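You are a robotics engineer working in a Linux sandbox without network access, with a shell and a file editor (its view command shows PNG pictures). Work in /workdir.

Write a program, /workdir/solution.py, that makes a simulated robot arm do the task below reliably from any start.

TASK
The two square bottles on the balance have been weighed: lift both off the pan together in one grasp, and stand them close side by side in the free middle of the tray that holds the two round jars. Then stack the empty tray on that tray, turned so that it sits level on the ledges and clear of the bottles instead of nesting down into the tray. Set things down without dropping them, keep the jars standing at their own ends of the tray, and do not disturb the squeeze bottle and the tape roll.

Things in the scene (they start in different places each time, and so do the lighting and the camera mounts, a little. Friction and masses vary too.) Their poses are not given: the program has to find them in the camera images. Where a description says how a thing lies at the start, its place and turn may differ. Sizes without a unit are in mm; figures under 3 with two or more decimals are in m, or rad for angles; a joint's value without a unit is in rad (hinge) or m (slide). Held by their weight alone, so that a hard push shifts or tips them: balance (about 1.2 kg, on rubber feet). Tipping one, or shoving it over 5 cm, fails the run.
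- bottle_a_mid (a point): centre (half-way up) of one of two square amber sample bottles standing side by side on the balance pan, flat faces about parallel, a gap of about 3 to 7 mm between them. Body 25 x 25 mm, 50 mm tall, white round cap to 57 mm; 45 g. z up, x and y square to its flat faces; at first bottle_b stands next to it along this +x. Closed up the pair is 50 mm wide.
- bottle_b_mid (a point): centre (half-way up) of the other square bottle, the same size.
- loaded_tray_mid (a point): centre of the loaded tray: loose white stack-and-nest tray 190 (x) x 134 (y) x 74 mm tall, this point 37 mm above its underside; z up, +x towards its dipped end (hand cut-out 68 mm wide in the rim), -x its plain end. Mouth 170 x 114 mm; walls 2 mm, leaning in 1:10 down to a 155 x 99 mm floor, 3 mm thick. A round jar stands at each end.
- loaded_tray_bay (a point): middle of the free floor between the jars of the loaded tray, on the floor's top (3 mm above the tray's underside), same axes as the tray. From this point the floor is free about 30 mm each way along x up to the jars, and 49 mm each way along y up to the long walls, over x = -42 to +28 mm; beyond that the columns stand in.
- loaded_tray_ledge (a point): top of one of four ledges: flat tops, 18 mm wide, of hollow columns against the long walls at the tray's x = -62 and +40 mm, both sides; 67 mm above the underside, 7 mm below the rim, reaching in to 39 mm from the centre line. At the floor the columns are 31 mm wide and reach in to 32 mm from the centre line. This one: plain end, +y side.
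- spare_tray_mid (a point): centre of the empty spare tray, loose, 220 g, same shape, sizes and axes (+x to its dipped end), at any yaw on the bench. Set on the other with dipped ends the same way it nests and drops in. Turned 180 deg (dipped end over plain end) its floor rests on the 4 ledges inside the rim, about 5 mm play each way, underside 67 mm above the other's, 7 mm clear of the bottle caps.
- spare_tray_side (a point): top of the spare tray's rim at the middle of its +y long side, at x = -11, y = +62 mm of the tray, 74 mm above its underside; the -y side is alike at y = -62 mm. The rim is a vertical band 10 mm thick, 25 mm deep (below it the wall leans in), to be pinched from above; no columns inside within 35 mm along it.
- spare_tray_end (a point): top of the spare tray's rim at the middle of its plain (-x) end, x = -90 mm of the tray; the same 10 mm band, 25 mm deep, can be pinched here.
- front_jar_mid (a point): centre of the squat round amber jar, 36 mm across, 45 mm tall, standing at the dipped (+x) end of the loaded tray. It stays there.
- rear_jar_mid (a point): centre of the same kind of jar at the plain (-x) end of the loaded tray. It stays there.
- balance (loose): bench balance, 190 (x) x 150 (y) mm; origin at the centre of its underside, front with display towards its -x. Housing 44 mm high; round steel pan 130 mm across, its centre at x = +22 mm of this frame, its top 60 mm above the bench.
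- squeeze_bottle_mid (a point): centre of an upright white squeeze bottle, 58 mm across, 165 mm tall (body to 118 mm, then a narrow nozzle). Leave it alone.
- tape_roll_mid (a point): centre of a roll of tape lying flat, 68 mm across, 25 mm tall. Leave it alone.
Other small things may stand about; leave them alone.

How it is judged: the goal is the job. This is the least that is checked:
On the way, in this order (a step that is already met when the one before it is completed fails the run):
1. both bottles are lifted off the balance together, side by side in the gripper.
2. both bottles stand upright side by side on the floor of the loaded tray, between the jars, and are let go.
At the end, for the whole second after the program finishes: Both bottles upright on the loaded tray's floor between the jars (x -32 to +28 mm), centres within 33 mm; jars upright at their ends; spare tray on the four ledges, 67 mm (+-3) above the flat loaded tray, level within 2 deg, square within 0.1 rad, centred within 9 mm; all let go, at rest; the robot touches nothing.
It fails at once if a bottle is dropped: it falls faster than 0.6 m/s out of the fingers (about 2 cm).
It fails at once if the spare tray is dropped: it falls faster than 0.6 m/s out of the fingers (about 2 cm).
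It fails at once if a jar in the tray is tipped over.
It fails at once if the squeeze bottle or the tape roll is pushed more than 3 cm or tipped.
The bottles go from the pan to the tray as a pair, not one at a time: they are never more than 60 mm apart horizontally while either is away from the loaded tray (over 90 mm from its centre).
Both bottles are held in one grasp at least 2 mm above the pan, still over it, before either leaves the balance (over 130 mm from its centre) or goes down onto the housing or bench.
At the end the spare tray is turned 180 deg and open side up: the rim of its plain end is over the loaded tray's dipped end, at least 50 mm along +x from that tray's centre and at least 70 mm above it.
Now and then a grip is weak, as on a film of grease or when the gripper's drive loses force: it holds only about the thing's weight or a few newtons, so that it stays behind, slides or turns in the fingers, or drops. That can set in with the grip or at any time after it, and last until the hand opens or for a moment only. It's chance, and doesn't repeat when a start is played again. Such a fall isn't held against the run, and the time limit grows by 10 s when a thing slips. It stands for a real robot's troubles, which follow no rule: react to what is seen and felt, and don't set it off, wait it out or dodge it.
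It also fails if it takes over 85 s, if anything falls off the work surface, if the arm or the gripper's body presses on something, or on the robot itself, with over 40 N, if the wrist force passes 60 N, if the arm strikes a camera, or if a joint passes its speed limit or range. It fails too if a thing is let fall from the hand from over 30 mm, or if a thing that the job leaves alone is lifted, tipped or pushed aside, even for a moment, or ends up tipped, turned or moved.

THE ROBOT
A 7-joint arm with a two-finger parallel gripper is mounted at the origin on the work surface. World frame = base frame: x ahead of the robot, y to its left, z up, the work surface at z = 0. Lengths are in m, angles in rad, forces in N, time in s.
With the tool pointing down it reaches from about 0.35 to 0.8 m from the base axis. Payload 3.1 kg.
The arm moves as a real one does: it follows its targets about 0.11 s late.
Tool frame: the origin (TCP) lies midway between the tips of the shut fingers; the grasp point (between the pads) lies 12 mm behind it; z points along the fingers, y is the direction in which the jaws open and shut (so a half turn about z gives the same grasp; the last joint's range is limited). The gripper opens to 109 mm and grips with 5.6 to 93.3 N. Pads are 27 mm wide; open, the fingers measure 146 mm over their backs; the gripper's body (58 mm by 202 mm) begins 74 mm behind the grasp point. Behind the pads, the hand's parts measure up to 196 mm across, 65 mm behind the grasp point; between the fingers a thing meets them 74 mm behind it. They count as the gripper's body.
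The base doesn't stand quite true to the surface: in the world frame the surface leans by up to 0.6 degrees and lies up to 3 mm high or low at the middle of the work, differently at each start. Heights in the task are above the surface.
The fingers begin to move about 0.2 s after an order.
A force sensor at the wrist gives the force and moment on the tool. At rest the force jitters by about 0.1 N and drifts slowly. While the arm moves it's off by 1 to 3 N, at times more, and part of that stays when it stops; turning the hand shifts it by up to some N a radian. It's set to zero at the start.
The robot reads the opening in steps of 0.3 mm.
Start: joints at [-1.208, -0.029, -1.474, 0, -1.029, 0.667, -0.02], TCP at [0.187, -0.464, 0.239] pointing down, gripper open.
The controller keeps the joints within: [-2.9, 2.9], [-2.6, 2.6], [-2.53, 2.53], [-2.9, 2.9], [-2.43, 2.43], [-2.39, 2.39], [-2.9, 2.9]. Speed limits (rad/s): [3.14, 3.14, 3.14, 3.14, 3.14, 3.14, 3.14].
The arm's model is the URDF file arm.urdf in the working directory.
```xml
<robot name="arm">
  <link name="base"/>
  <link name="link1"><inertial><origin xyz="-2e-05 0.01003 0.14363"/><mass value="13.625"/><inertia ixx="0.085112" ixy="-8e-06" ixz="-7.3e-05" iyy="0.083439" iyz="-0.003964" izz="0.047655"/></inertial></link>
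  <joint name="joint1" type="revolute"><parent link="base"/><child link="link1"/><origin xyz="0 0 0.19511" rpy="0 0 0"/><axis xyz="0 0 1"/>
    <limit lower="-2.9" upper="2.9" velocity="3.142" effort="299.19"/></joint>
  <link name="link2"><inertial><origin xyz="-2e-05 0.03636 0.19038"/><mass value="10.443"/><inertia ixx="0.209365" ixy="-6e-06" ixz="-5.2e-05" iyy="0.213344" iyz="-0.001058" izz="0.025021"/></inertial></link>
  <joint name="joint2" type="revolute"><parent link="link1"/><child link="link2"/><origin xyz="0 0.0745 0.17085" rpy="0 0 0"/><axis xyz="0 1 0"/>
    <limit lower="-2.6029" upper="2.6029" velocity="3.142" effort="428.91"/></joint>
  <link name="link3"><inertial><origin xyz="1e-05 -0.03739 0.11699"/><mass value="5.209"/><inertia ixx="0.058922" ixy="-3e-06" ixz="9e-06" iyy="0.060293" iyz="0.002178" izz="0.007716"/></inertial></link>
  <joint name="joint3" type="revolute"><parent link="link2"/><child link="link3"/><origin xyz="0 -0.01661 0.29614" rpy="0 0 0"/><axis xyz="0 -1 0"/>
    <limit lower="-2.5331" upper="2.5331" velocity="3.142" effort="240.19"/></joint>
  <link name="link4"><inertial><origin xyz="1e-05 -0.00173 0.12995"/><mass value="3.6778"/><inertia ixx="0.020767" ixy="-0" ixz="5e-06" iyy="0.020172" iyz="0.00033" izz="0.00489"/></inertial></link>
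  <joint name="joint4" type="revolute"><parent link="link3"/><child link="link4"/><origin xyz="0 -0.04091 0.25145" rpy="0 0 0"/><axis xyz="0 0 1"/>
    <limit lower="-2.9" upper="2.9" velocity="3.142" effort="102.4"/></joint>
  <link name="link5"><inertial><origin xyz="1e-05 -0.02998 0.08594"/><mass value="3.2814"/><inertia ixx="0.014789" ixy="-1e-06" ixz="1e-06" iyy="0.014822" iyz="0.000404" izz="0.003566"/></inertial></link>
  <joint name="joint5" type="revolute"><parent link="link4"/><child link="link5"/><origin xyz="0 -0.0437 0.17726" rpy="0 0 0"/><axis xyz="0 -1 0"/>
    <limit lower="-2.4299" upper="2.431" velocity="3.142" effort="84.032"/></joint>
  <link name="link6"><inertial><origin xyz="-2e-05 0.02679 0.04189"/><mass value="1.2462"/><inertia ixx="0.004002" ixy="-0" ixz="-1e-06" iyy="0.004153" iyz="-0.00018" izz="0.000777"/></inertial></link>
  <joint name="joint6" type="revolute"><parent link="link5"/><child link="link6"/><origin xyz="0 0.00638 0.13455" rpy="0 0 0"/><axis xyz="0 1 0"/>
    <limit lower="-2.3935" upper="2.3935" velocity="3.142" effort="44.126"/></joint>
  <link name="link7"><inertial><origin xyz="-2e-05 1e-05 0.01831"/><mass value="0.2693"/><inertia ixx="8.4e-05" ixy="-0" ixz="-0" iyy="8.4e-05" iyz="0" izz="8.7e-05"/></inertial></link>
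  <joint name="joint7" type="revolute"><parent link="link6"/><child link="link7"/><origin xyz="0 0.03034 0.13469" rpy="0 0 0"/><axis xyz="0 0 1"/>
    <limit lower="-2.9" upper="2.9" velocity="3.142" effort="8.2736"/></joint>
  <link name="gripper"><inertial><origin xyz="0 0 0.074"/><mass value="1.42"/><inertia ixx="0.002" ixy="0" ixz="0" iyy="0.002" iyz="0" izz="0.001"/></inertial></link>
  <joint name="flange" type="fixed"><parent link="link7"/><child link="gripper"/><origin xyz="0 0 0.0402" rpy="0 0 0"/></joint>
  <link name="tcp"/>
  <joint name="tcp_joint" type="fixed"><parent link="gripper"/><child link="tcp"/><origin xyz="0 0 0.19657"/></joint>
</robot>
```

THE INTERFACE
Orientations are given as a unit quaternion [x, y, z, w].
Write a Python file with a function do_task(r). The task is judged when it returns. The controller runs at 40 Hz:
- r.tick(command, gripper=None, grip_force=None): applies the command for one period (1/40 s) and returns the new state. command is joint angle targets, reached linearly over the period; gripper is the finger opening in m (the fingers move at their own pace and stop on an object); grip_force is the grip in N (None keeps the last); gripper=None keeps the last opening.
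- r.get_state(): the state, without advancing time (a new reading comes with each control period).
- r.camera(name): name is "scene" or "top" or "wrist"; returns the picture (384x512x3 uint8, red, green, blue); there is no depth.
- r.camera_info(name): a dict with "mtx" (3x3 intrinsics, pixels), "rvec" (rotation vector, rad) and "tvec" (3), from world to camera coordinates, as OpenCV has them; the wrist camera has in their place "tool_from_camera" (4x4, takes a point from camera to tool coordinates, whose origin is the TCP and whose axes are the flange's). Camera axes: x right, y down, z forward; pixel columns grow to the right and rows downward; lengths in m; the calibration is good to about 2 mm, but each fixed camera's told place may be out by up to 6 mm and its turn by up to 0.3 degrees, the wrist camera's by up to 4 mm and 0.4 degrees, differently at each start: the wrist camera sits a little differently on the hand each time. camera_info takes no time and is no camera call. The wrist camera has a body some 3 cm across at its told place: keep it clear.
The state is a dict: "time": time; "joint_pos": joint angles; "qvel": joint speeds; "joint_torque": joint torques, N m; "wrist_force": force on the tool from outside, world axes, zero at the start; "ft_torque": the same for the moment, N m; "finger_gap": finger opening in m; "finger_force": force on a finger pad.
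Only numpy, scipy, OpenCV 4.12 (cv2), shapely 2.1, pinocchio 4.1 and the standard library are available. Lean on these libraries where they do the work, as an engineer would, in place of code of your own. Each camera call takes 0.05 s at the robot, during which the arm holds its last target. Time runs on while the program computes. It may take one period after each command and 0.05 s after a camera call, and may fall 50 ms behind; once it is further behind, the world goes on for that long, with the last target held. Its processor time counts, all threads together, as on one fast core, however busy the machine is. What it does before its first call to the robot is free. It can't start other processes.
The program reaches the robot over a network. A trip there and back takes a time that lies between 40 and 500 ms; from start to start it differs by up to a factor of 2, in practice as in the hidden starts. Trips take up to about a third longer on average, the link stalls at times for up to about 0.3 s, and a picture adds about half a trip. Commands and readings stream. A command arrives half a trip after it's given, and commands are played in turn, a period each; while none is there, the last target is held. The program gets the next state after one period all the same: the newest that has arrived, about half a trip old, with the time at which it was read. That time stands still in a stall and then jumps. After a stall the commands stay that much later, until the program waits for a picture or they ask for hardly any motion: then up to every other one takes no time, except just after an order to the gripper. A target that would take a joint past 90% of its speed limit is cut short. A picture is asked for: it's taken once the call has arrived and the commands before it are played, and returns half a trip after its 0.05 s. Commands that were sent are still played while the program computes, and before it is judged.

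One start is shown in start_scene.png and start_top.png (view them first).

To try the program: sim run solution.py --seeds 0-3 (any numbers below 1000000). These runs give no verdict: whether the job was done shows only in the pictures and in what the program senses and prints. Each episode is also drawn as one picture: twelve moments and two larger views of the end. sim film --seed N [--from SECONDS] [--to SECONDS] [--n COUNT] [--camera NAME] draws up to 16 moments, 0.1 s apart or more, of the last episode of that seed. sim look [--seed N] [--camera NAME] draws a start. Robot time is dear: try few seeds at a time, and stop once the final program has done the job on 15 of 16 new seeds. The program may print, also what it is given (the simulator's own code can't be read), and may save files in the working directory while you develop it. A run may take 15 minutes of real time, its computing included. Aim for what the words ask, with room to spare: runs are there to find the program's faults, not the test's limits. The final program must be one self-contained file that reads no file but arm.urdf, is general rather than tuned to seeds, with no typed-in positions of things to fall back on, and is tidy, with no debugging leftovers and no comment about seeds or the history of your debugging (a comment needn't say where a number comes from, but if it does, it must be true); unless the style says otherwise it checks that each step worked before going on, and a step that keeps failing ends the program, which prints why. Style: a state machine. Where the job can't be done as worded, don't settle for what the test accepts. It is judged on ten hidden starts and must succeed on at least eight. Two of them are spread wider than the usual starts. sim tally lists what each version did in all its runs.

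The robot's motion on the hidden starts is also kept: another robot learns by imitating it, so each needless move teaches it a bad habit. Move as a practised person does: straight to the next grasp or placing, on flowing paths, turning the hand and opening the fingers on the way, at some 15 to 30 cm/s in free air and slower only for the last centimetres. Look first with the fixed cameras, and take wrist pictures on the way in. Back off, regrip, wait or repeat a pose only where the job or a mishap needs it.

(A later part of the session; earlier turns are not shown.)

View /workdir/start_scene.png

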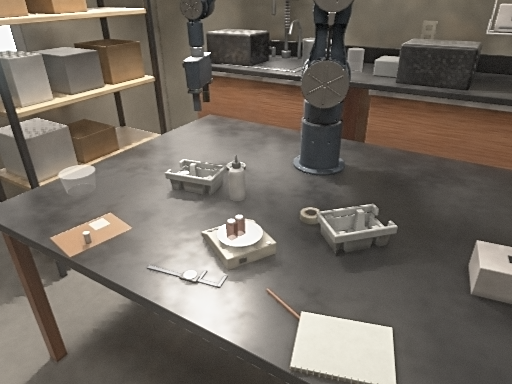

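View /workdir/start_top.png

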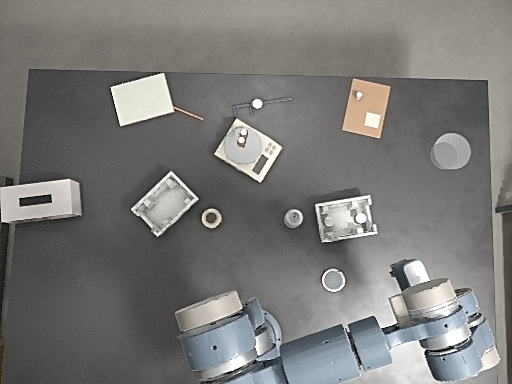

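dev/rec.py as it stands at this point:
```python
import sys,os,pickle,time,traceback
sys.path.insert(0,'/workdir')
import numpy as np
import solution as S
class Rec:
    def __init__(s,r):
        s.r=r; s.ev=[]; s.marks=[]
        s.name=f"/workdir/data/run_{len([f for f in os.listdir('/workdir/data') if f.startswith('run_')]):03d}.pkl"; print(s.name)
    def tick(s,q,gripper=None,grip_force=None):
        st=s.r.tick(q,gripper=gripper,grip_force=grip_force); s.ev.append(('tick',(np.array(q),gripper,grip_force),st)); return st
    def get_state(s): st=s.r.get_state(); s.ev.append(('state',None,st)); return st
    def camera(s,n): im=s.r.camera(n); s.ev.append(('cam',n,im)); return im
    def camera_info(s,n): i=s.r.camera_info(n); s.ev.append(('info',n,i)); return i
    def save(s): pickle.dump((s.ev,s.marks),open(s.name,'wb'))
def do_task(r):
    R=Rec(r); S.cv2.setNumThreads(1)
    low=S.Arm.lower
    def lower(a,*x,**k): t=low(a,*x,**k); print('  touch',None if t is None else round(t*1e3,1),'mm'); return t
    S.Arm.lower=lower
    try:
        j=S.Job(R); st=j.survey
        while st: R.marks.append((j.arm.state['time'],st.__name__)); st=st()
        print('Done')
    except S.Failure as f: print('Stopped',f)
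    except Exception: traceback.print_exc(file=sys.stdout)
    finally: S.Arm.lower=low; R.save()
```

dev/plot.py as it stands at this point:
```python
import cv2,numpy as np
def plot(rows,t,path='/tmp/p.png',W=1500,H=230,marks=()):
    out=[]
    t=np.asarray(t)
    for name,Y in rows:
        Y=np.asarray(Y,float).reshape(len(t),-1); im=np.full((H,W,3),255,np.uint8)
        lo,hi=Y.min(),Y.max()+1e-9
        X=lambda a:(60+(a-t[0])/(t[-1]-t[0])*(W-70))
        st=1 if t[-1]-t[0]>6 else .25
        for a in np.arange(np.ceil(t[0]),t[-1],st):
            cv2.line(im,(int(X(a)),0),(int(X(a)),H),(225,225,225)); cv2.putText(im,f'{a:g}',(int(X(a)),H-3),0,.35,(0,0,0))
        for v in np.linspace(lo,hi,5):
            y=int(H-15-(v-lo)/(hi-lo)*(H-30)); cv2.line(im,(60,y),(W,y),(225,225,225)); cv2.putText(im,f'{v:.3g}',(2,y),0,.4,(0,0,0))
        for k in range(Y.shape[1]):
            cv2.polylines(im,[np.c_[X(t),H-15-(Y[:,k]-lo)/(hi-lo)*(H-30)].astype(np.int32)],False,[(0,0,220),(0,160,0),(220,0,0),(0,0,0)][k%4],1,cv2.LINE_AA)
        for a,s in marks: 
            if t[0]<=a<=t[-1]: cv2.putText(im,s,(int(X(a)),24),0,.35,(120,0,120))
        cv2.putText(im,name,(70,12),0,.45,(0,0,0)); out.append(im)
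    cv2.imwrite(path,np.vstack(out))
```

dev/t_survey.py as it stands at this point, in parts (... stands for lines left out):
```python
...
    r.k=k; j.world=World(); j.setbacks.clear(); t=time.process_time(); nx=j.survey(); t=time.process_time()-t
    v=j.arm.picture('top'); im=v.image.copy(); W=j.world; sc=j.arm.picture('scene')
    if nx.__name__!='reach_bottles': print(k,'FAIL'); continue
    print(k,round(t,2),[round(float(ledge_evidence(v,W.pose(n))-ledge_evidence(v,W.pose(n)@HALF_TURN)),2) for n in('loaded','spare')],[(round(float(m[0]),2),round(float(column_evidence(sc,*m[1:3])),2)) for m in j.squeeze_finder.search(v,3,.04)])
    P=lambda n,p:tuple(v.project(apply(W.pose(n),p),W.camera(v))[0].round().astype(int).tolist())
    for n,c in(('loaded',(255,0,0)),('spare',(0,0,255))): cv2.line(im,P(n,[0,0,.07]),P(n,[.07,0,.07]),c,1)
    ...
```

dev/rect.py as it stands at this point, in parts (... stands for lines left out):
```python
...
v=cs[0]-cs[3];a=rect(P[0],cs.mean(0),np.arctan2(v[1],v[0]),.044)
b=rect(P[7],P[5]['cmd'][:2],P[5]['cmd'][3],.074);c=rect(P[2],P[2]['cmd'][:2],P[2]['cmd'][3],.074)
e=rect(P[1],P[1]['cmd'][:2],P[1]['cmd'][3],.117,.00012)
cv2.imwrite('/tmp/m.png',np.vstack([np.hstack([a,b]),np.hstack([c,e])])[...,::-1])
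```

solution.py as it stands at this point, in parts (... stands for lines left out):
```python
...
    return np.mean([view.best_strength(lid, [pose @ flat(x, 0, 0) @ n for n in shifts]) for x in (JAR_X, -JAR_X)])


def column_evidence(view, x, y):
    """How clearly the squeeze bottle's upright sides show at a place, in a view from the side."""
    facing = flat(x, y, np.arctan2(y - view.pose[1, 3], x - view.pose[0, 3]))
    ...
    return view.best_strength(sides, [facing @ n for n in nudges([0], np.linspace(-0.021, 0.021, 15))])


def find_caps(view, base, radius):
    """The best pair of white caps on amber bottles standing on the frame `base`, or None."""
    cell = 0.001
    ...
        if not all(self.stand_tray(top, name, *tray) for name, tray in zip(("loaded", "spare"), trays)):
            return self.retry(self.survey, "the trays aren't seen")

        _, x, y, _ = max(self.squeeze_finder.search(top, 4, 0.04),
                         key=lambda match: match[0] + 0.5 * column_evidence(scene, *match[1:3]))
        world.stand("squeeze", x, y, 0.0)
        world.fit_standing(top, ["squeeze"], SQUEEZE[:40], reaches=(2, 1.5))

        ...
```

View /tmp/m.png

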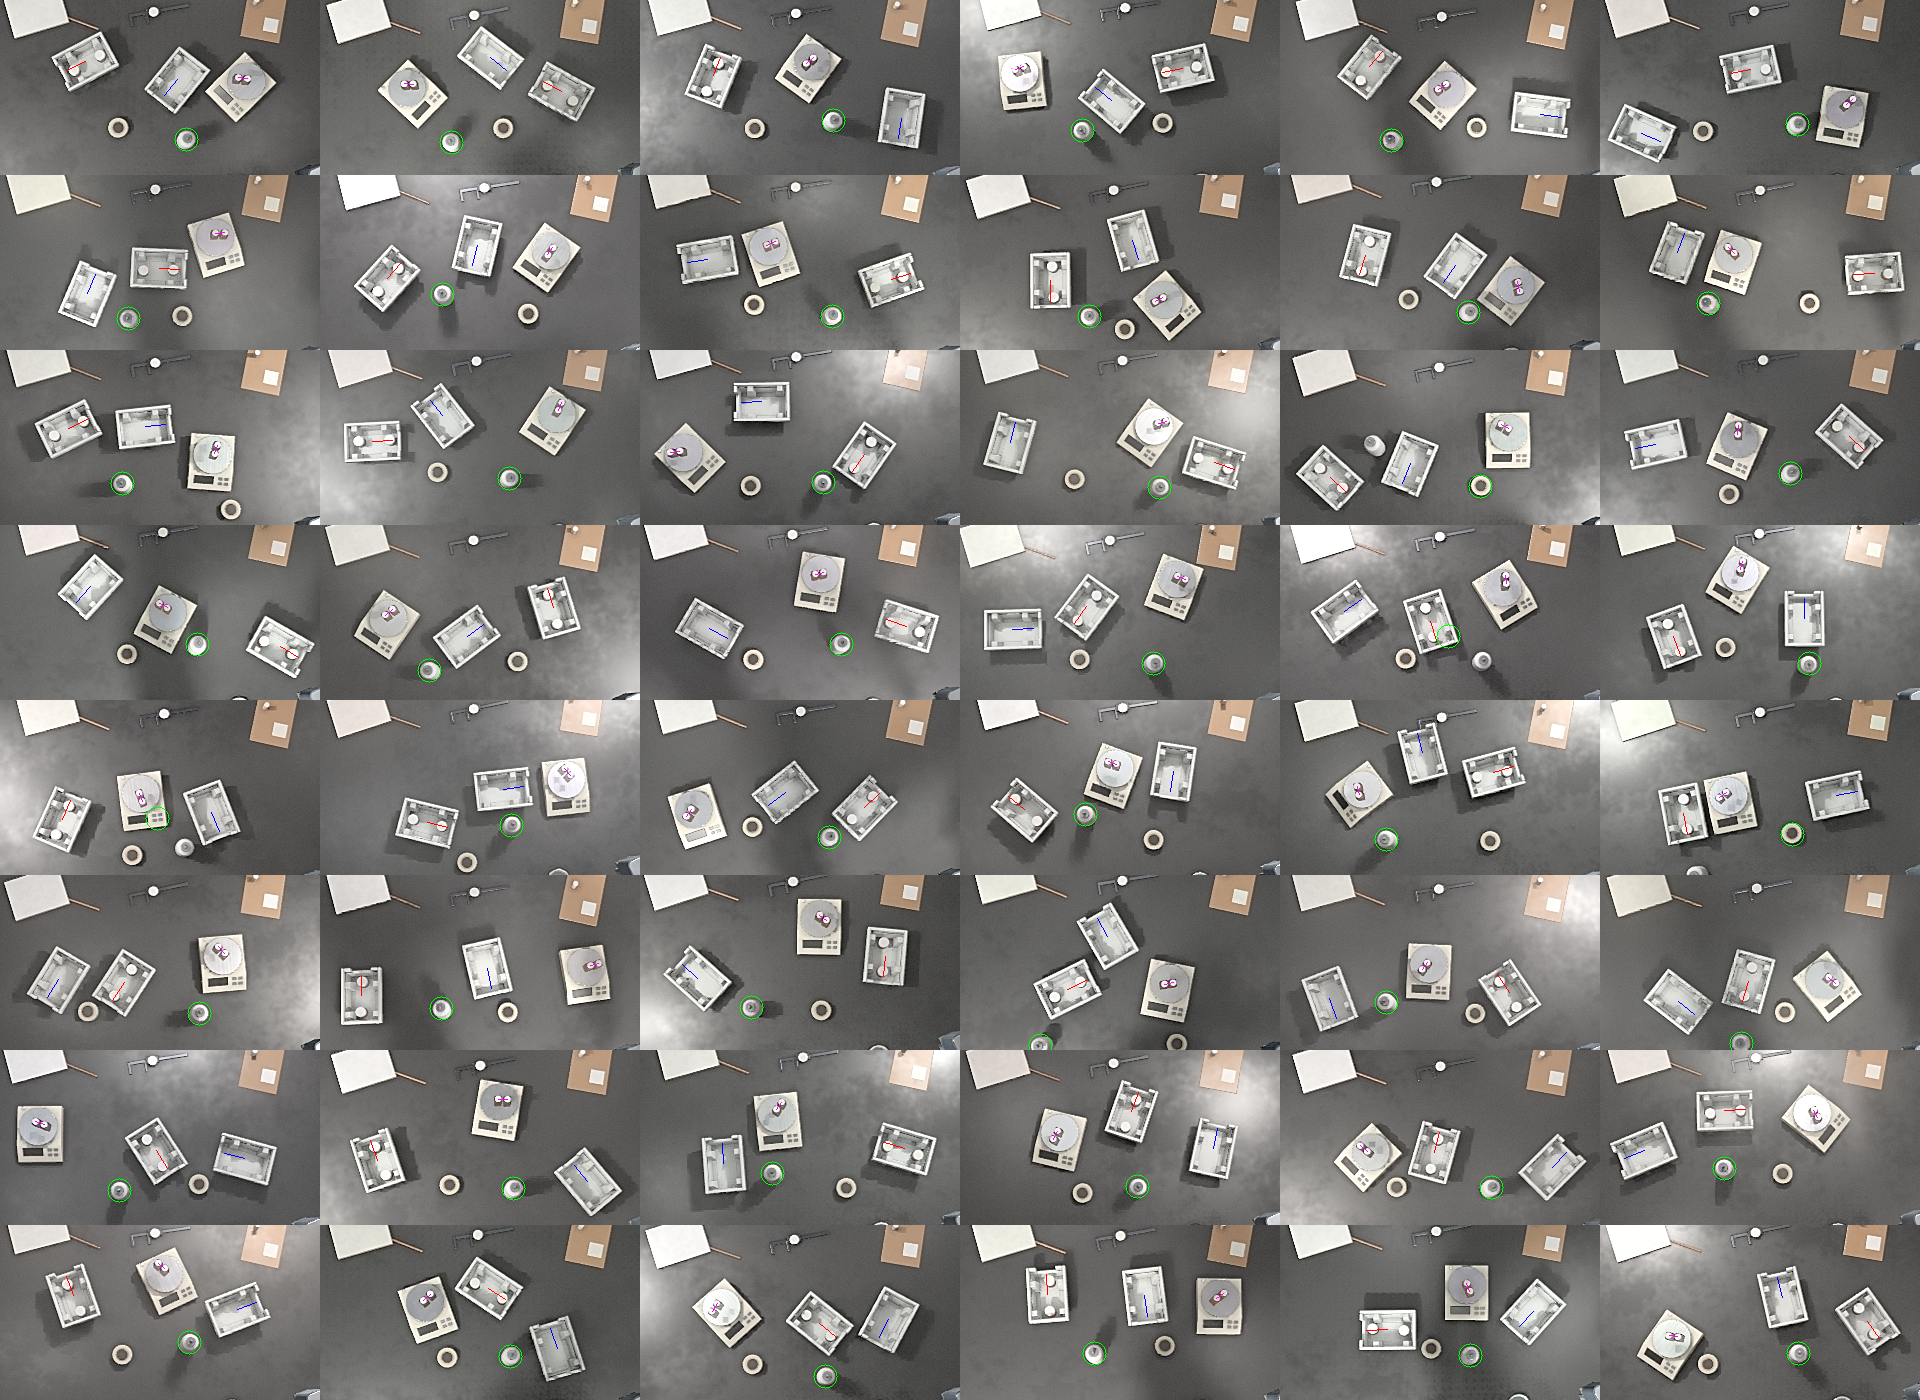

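```bash
cd /workdir; python - <<'E'
s=open('solution.py').read()
a=s.index("def column_evidence"); b=s.index("def find_caps")
s=s[:a]+'''def squeeze_evidence(top, scene, x, y):
    """How much a round thing is like the squeeze bottle: white from above, with tall upright sides."""
    ring = apply(flat(x, y, 0), circle(SQUEEZE_SHOULDER, SQUEEZE_RADIUS - 0.006)[:, :3])
    red, _, blue = sample(top.image, top.project(ring)[0]).mean(axis=0)
    facing = flat(x, y, np.arctan2(y - scene.pose[1, 3], x - scene.pose[0, 3]))
    r, low, high = SQUEEZE_RADIUS, 0.06, 0.105
    sides = np.vstack([line((0, -r, low), (0, -r, high)), line((0, r, high), (0, r, low))])
    upright = scene.best_strength(sides, [facing @ n for n in nudges([0], np.linspace(-0.021, 0.021, 15))])
    return 0.3 * upright - 2 * (red - blue) / (red + blue)


'''+s[b:]
s=s.replace('''        _, x, y, _ = max(self.squeeze_finder.search(top, 4, 0.04),
                         key=lambda match: match[0] + 0.5 * column_evidence(scene, *match[1:3]))
''','''        taken = [shadow(apply(world.pose(name), TRAY_BOX)) for name in ("balance", "loaded", "spare")]
        _, x, y, _ = max(self.squeeze_finder.search(top, 4, 0.04),
                         key=lambda match: match[0] + squeeze_evidence(top, scene, *match[1:3])
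                         - shapely.contains_xy(taken, *match[1:3]).any())
''')
open('solution.py','w').write(s)
s=open('dev/t_survey.py').read()
s=s.replace("column_evidence(sc,","squeeze_evidence(v,sc,")
open('dev/t_survey.py','w').write(s)
E
python dev/t_survey.py 0 48 | awk '{$2="";$3="";$4="";print}' | head -48; sim run dev/rec.py --seeds 0
```

```text
0    [(0.65, 0.2), (0.53, -0.13), (0.36, -0.09)]
1    [(0.63, 0.16), (0.54, -0.12), (0.35, 0.0)]
2    [(0.6, 0.09), (0.52, -0.1), (0.36, 0.06)]
3    [(0.64, -0.0), (0.53, -0.11), (0.38, -0.04)]
4    [(0.59, 0.05), (0.52, -0.08), (0.37, -0.05)]
5    [(0.61, -0.04), (0.54, -0.1), (0.38, 0.05)]
6    [(0.6, 0.15), (0.5, -0.1), (0.39, 0.08)]
7    [(0.65, 0.03), (0.54, -0.08), (0.36, 0.03)]
8    [(0.66, 0.01), (0.52, -0.08), (0.35, 0.02)]
9    [(0.65, 0.18), (0.57, -0.12), (0.41, -0.07)]
10    [(0.65, 0.2), (0.53, -0.08), (0.34, -0.14)]
11    [(0.62, 0.07), (0.61, -0.08), (0.37, -0.02)]
12    [(0.63, 0.14), (0.54, -0.09), (0.41, 0.05)]
13    [(0.64, 0.2), (0.53, -0.1), (0.36, 0.1)]
14    [(0.65, 0.16), (0.53, -0.1), (0.38, 0.12)]
15    [(0.6, 0.19), (0.49, -0.11), (0.37, -0.01)]
16    [(0.56, 0.03), (0.56, -0.02), (0.36, -0.06)]
17    [(0.6, 0.19), (0.52, -0.09), (0.38, -0.04)]
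18    [(0.62, 0.0), (0.53, -0.1), (0.35, 0.03)]
19    [(0.64, 0.21), (0.51, -0.04), (0.37, -0.05)]
20    [(0.66, 0.05), (0.57, -0.11), (0.34, -0.05)]
21    [(0.6, 0.23), (0.48, -0.09), (0.37, -0.12)]
22    [(0.66, 0.01), (0.49, -0.1), (0.42, 0.16)]
23    [(0.62, 0.12), (0.55, -0.1), (0.37, -0.06)]
24    [(0.67, -0.03), (0.56, -0.12), (0.39, 0.13)]
25    [(0.61, 0.07), (0.57, -0.1), (0.39, -0.06)]
26    [(0.66, 0.03), (0.54, -0.1), (0.36, -0.11)]
27    [(0.64, -0.01), (0.56, -0.05), (0.37, -0.07)]
28    [(0.59, -0.01), (0.53, 0.18), (0.34, -0.07)]
29    [(0.58, 0.02), (0.51, -0.02), (0.37, -0.05)]
30    [(0.64, 0.13), (0.46, -0.12), (0.38, -0.07)]
31    [(0.64, 0.02), (0.58, -0.06), (0.39, 0.04)]
32    [(0.55, -0.02), (0.52, -0.13), (0.38, -0.09)]
33    [(0.61, 0.02), (0.45, 0.02), (0.44, -0.13)]
34    [(0.59, 0.2), (0.58, -0.09), (0.38, -0.03)]
35    [(0.6, 0.11), (0.49, -0.08), (0.37, -0.04)]
36    [(0.65, 0.22), (0.53, -0.03), (0.36, -0.07)]
37    [(0.61, 0.05), (0.52, -0.12), (0.34, -0.11)]
38    [(0.62, 0.06), (0.52, 0.01), (0.37, -0.01)]
39    [(0.67, 0.18), (0.57, -0.12), (0.35, 0.08)]
40    [(0.59, -0.02), (0.5, -0.12), (0.39, 0.0)]
41    [(0.66, 0.21), (0.5, -0.12), (0.4, -0.02)]
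42    [(0.61, 0.19), (0.49, -0.11), (0.36, -0.05)]
43    [(0.63, 0.13), (0.53, -0.11), (0.38, -0.12)]
44    [(0.63, 0.09), (0.56, -0.12), (0.39, -0.02)]
45    [(0.63, -0.01), (0.43, -0.13), (0.34, -0.13)]
46    [(0.63, -0.0), (0.52, -0.1), (0.35, -0.09)]
47    [(0.61, 0.21), (0.55, -0.12), (0.38, -0.09)]
seed 0: ran (21.66 s, 0.43 s of it while the program computed)
  peaks (forces smoothed over 0.04 s; joint_speed as a share of its limit): {'wrist_N': 8.7, 'joint_speed': 0.39}
  printed:
    /workdir/data/run_000.pkl
      touch -0.0 mm
      touch 6.0 mm
    stack [1.9 1.1 6.3] [2.66 0.04]
    Done
seed 0 drawn, picture: /workdir/pics/film_5_0.png
1 run
```

View /workdir/pics/film_5_0.png

```bash
cd /workdir; cat > dev/replay.py <<'E'
"""Replays the pictures of a recorded run through the current code (motion is open loop), draws the fits."""
import sys,pickle,time; sys.path.insert(0,'.'); sys.path.insert(0,'dev')
import solution as S
from solution import *
from plot import plot
np.set_printoptions(precision=1,suppress=True,linewidth=200)
n=int(sys.argv[1]); ev,marks=pickle.load(open(f'data/run_{n:03d}.pkl','rb'))
class End(Exception): pass
class R:
    i=0;st=None
    def tick(s,*a,**k):
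        if s.i<len(ev) and ev[s.i][0]=='tick': s.st=ev[s.i][2]; s.i+=1
        return s.st
    def get_state(s):
        if ev[s.i][0]=='state': s.st=ev[s.i][2]; s.i+=1
        return s.st
    def camera(s,nm):
        while s.i<len(ev) and not(ev[s.i][0]=='cam' and ev[s.i][1]==nm): s.i+=1
        if s.i>=len(ev): raise End
        s.i+=1; return ev[s.i-1][2]
    def camera_info(s,nm):
        if s.i<len(ev) and ev[s.i][0]=='info': s.i+=1
        return next(e[2] for e in ev if e[0]=='info' and e[1]==nm)
r=R(); ims={}
wp=Arm.wrist_picture
def wp2(a):
    while r.i<len(ev) and ev[r.i][0]=='tick': a.state=r.tick()
    return wp(a)
Arm.wrist_picture=wp2
fit=World.fit
def fit2(w,view,names,edges,covers=(),**k):
    t=time.process_time(); ok=fit(w,view,names,edges,covers,**k); t=time.process_time()-t
    if view.name!='wrist': return ok
    im=ims.setdefault(id(view),(view,cv2.resize(view.image,None,fx=1.5,fy=1.5,interpolation=cv2.INTER_CUBIC)))[1]
    M=edges(w.mean); M=M[view.visible(M,covers)]
    if len(M)==0: print('   nothing visible',names); return ok
    p,nn=view.project_edges(M); o,f=find_edges(k.get('image',view.grey),p,nn,2); g=f&(abs(o)<.9)
    for a,b in zip(p,g): cv2.circle(im,tuple((a*1.5+.25).round().astype(int).tolist()),1,(0,220,0) if b else (255,0,0),-1)
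    print(f'   {len(ims)} {names} ok={ok} n={len(M)} share={g.mean():.2f} {t*1e3:.0f}ms',*[w[x]*1e3 for x in names or ['wrist']],'bench',w['bench']*1e3)
    return ok
World.fit=fit2
try:
    j=Job(r); st=j.survey
    while st: print(st.__name__); st=st()
except (End,Failure) as e: print('end',e)
T=[v[1][:480] for v in ims.values()]; T+=[T[0]*0]*(-len(T)%2)
cv2.imwrite('/tmp/m.png',np.vstack([np.hstack(T[i:i+2]) for i in range(0,len(T),2)])[...,::-1])
L=[e for e in ev if e[0]=='tick']
if len(sys.argv)>2: L=[e for e in L if float(sys.argv[2])<e[2]['time']<float(sys.argv[3])]
t=np.array([e[2]['time'] for e in L]); P=np.array([j.arm.tool_pose(e[2]['joint_pos'])[:3,3] for e in L]); C=np.array([j.arm.tool_pose(e[1][0])[:3,3] for e in L])
plot([('F',[e[2]['wrist_force'] for e in L]),('M',[e[2]['ft_torque'] for e in L]),('gap',[(e[2]['finger_gap'],e[1][1]) for e in L]),('ff',[e[2]['finger_force'] for e in L]),('z',np.c_[P[:,2],C[:,2]]),('speed',np.r_[0,np.linalg.norm(np.diff(P,axis=0),axis=1)/np.maximum(np.diff(t),.02)])],t,marks=marks,H=190)
E
python dev/replay.py 0
```

View /tmp/m.png

View /tmp/p.png

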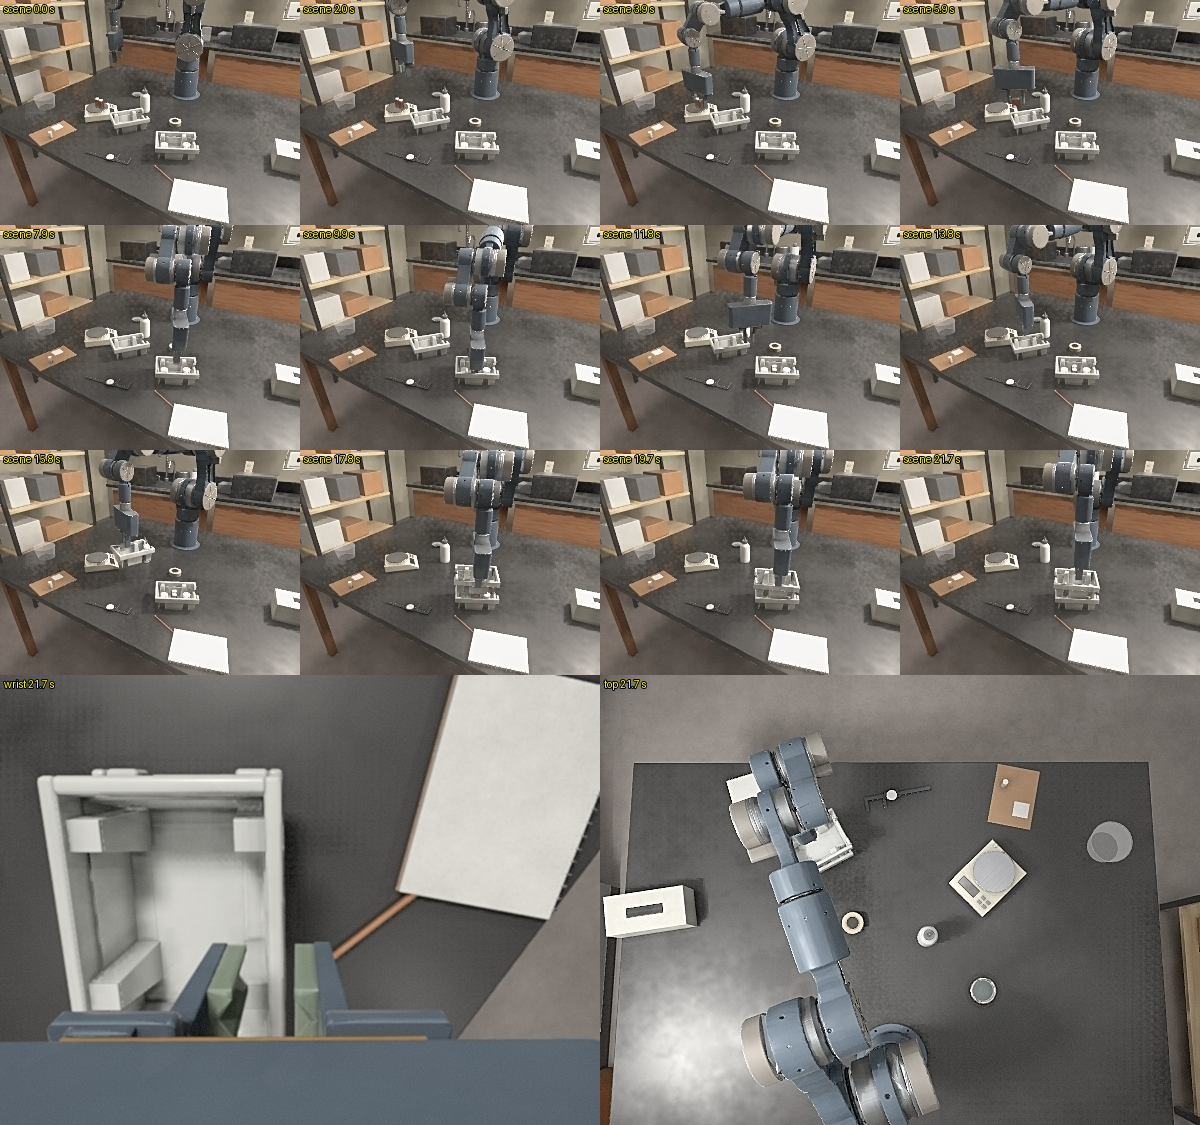

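```text
survey
reach_bottles
   1 [] ok=True n=26 share=0.73 9ms [-1.4 -2.3  0.5  1.  -0.6  0.1] bench [ 1.5 -1.7 -2.2]
   1 ['balance'] ok=True n=118 share=0.98 14ms [ 554.8 -299.5 5469.1    0.     0.    -0. ] bench [ 1.2 -1.6 -4.9]
   1 ('bottle_a', 'bottle_b') ok=True n=60 share=0.72 9ms [ 572.3 -280.1 3034.8   60.    -0.    -0. ] [ 568.2 -309.8 3022.5   60.     0.    -0. ] bench [ 1.2 -1.6 -4. ]
grasp_bottles
carry_bottles
   2 [] ok=True n=26 share=0.88 15ms [-1.5 -2.4  0.5  0.6 -0.4 -0.7] bench [ 1.1 -1.5 -4.1]
   2 ['slip_bottle_a', 'slip_bottle_b'] ok=True n=44 share=0.93 15ms [ 0.6  0.  -0.3  0.2 34.5 -0.7] [ 1.   0.   0.4  0.  41.4 -0. ] bench [ 1.1 -1.5 -4.2]
   2 ['loaded'] ok=True n=57 share=0.91 12ms [ 644.1  224.4 2052.2    0.1    0.    -0. ] bench [ 3.   2.3 -4.8]
   2 ['loaded'] ok=True n=78 share=0.69 6ms [ 644.1  224.4 2052.1    0.1    0.    -0. ] bench [ 3.   2.8 -4.2]
place_bottles
   3 [] ok=True n=26 share=0.96 15ms [-1.6 -2.5  0.4  0.3  0.9 -0.3] bench [ 2.8  2.8 -4.2]
   3 ('bottle_a', 'bottle_b') ok=True n=54 share=1.00 18ms [  634.9   216.8 -1084.7     3.     -0.     -0. ] [  657.5   228.5 -1091.2     2.9    -0.     -0. ] bench [ 2.1  0.2 -3.8]
reach_tray
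   4 [] ok=True n=26 share=0.92 16ms [-1.7 -2.4  0.3  1.1  1.5 -0.2] bench [ 2.1  0.2 -3.8]
   4 ['spare'] ok=True n=91 share=0.79 15ms [ 575.6  -83.3 2447.7    0.2   -0.    -0. ] bench [ 3.1 -0.8 -5.8]
   4 ['spare'] ok=True n=125 share=0.82 6ms [ 575.5  -83.3 2447.9    0.2   -0.    -0. ] bench [ 3.2 -0.8 -5. ]
grasp_tray
carry_tray
   5 [] ok=True n=26 share=0.92 17ms [-1.9 -2.1  0.2  2.8  2.7  0.4] bench [ 3.2 -0.8 -5. ]
   5 ['slip_spare'] ok=True n=37 share=0.76 15ms [ 0.6 -0.   0.3 -4.   7.5 -1. ] bench [ 3.2 -0.8 -5. ]
stack_tray
check_stack
   6 [] ok=True n=26 share=0.81 9ms [-1.9 -2.   0.2  2.8  2.7  0.7] bench [ 3.1 -0.8 -5. ]
   6 ['spare'] ok=True n=87 share=0.78 14ms [ 644.1  223.8 5193.5   71.8   -8.4  -43.9] bench [ 3.2 -0.8 -5.2]
   6 ['spare'] ok=True n=121 share=0.82 7ms [ 645.7  224.5 5194.    73.4   13.3  -44.5] bench [ 3.2 -0.7 -5.4]
stack [1.9 1.1 6.3] [2.7 0. ]
```

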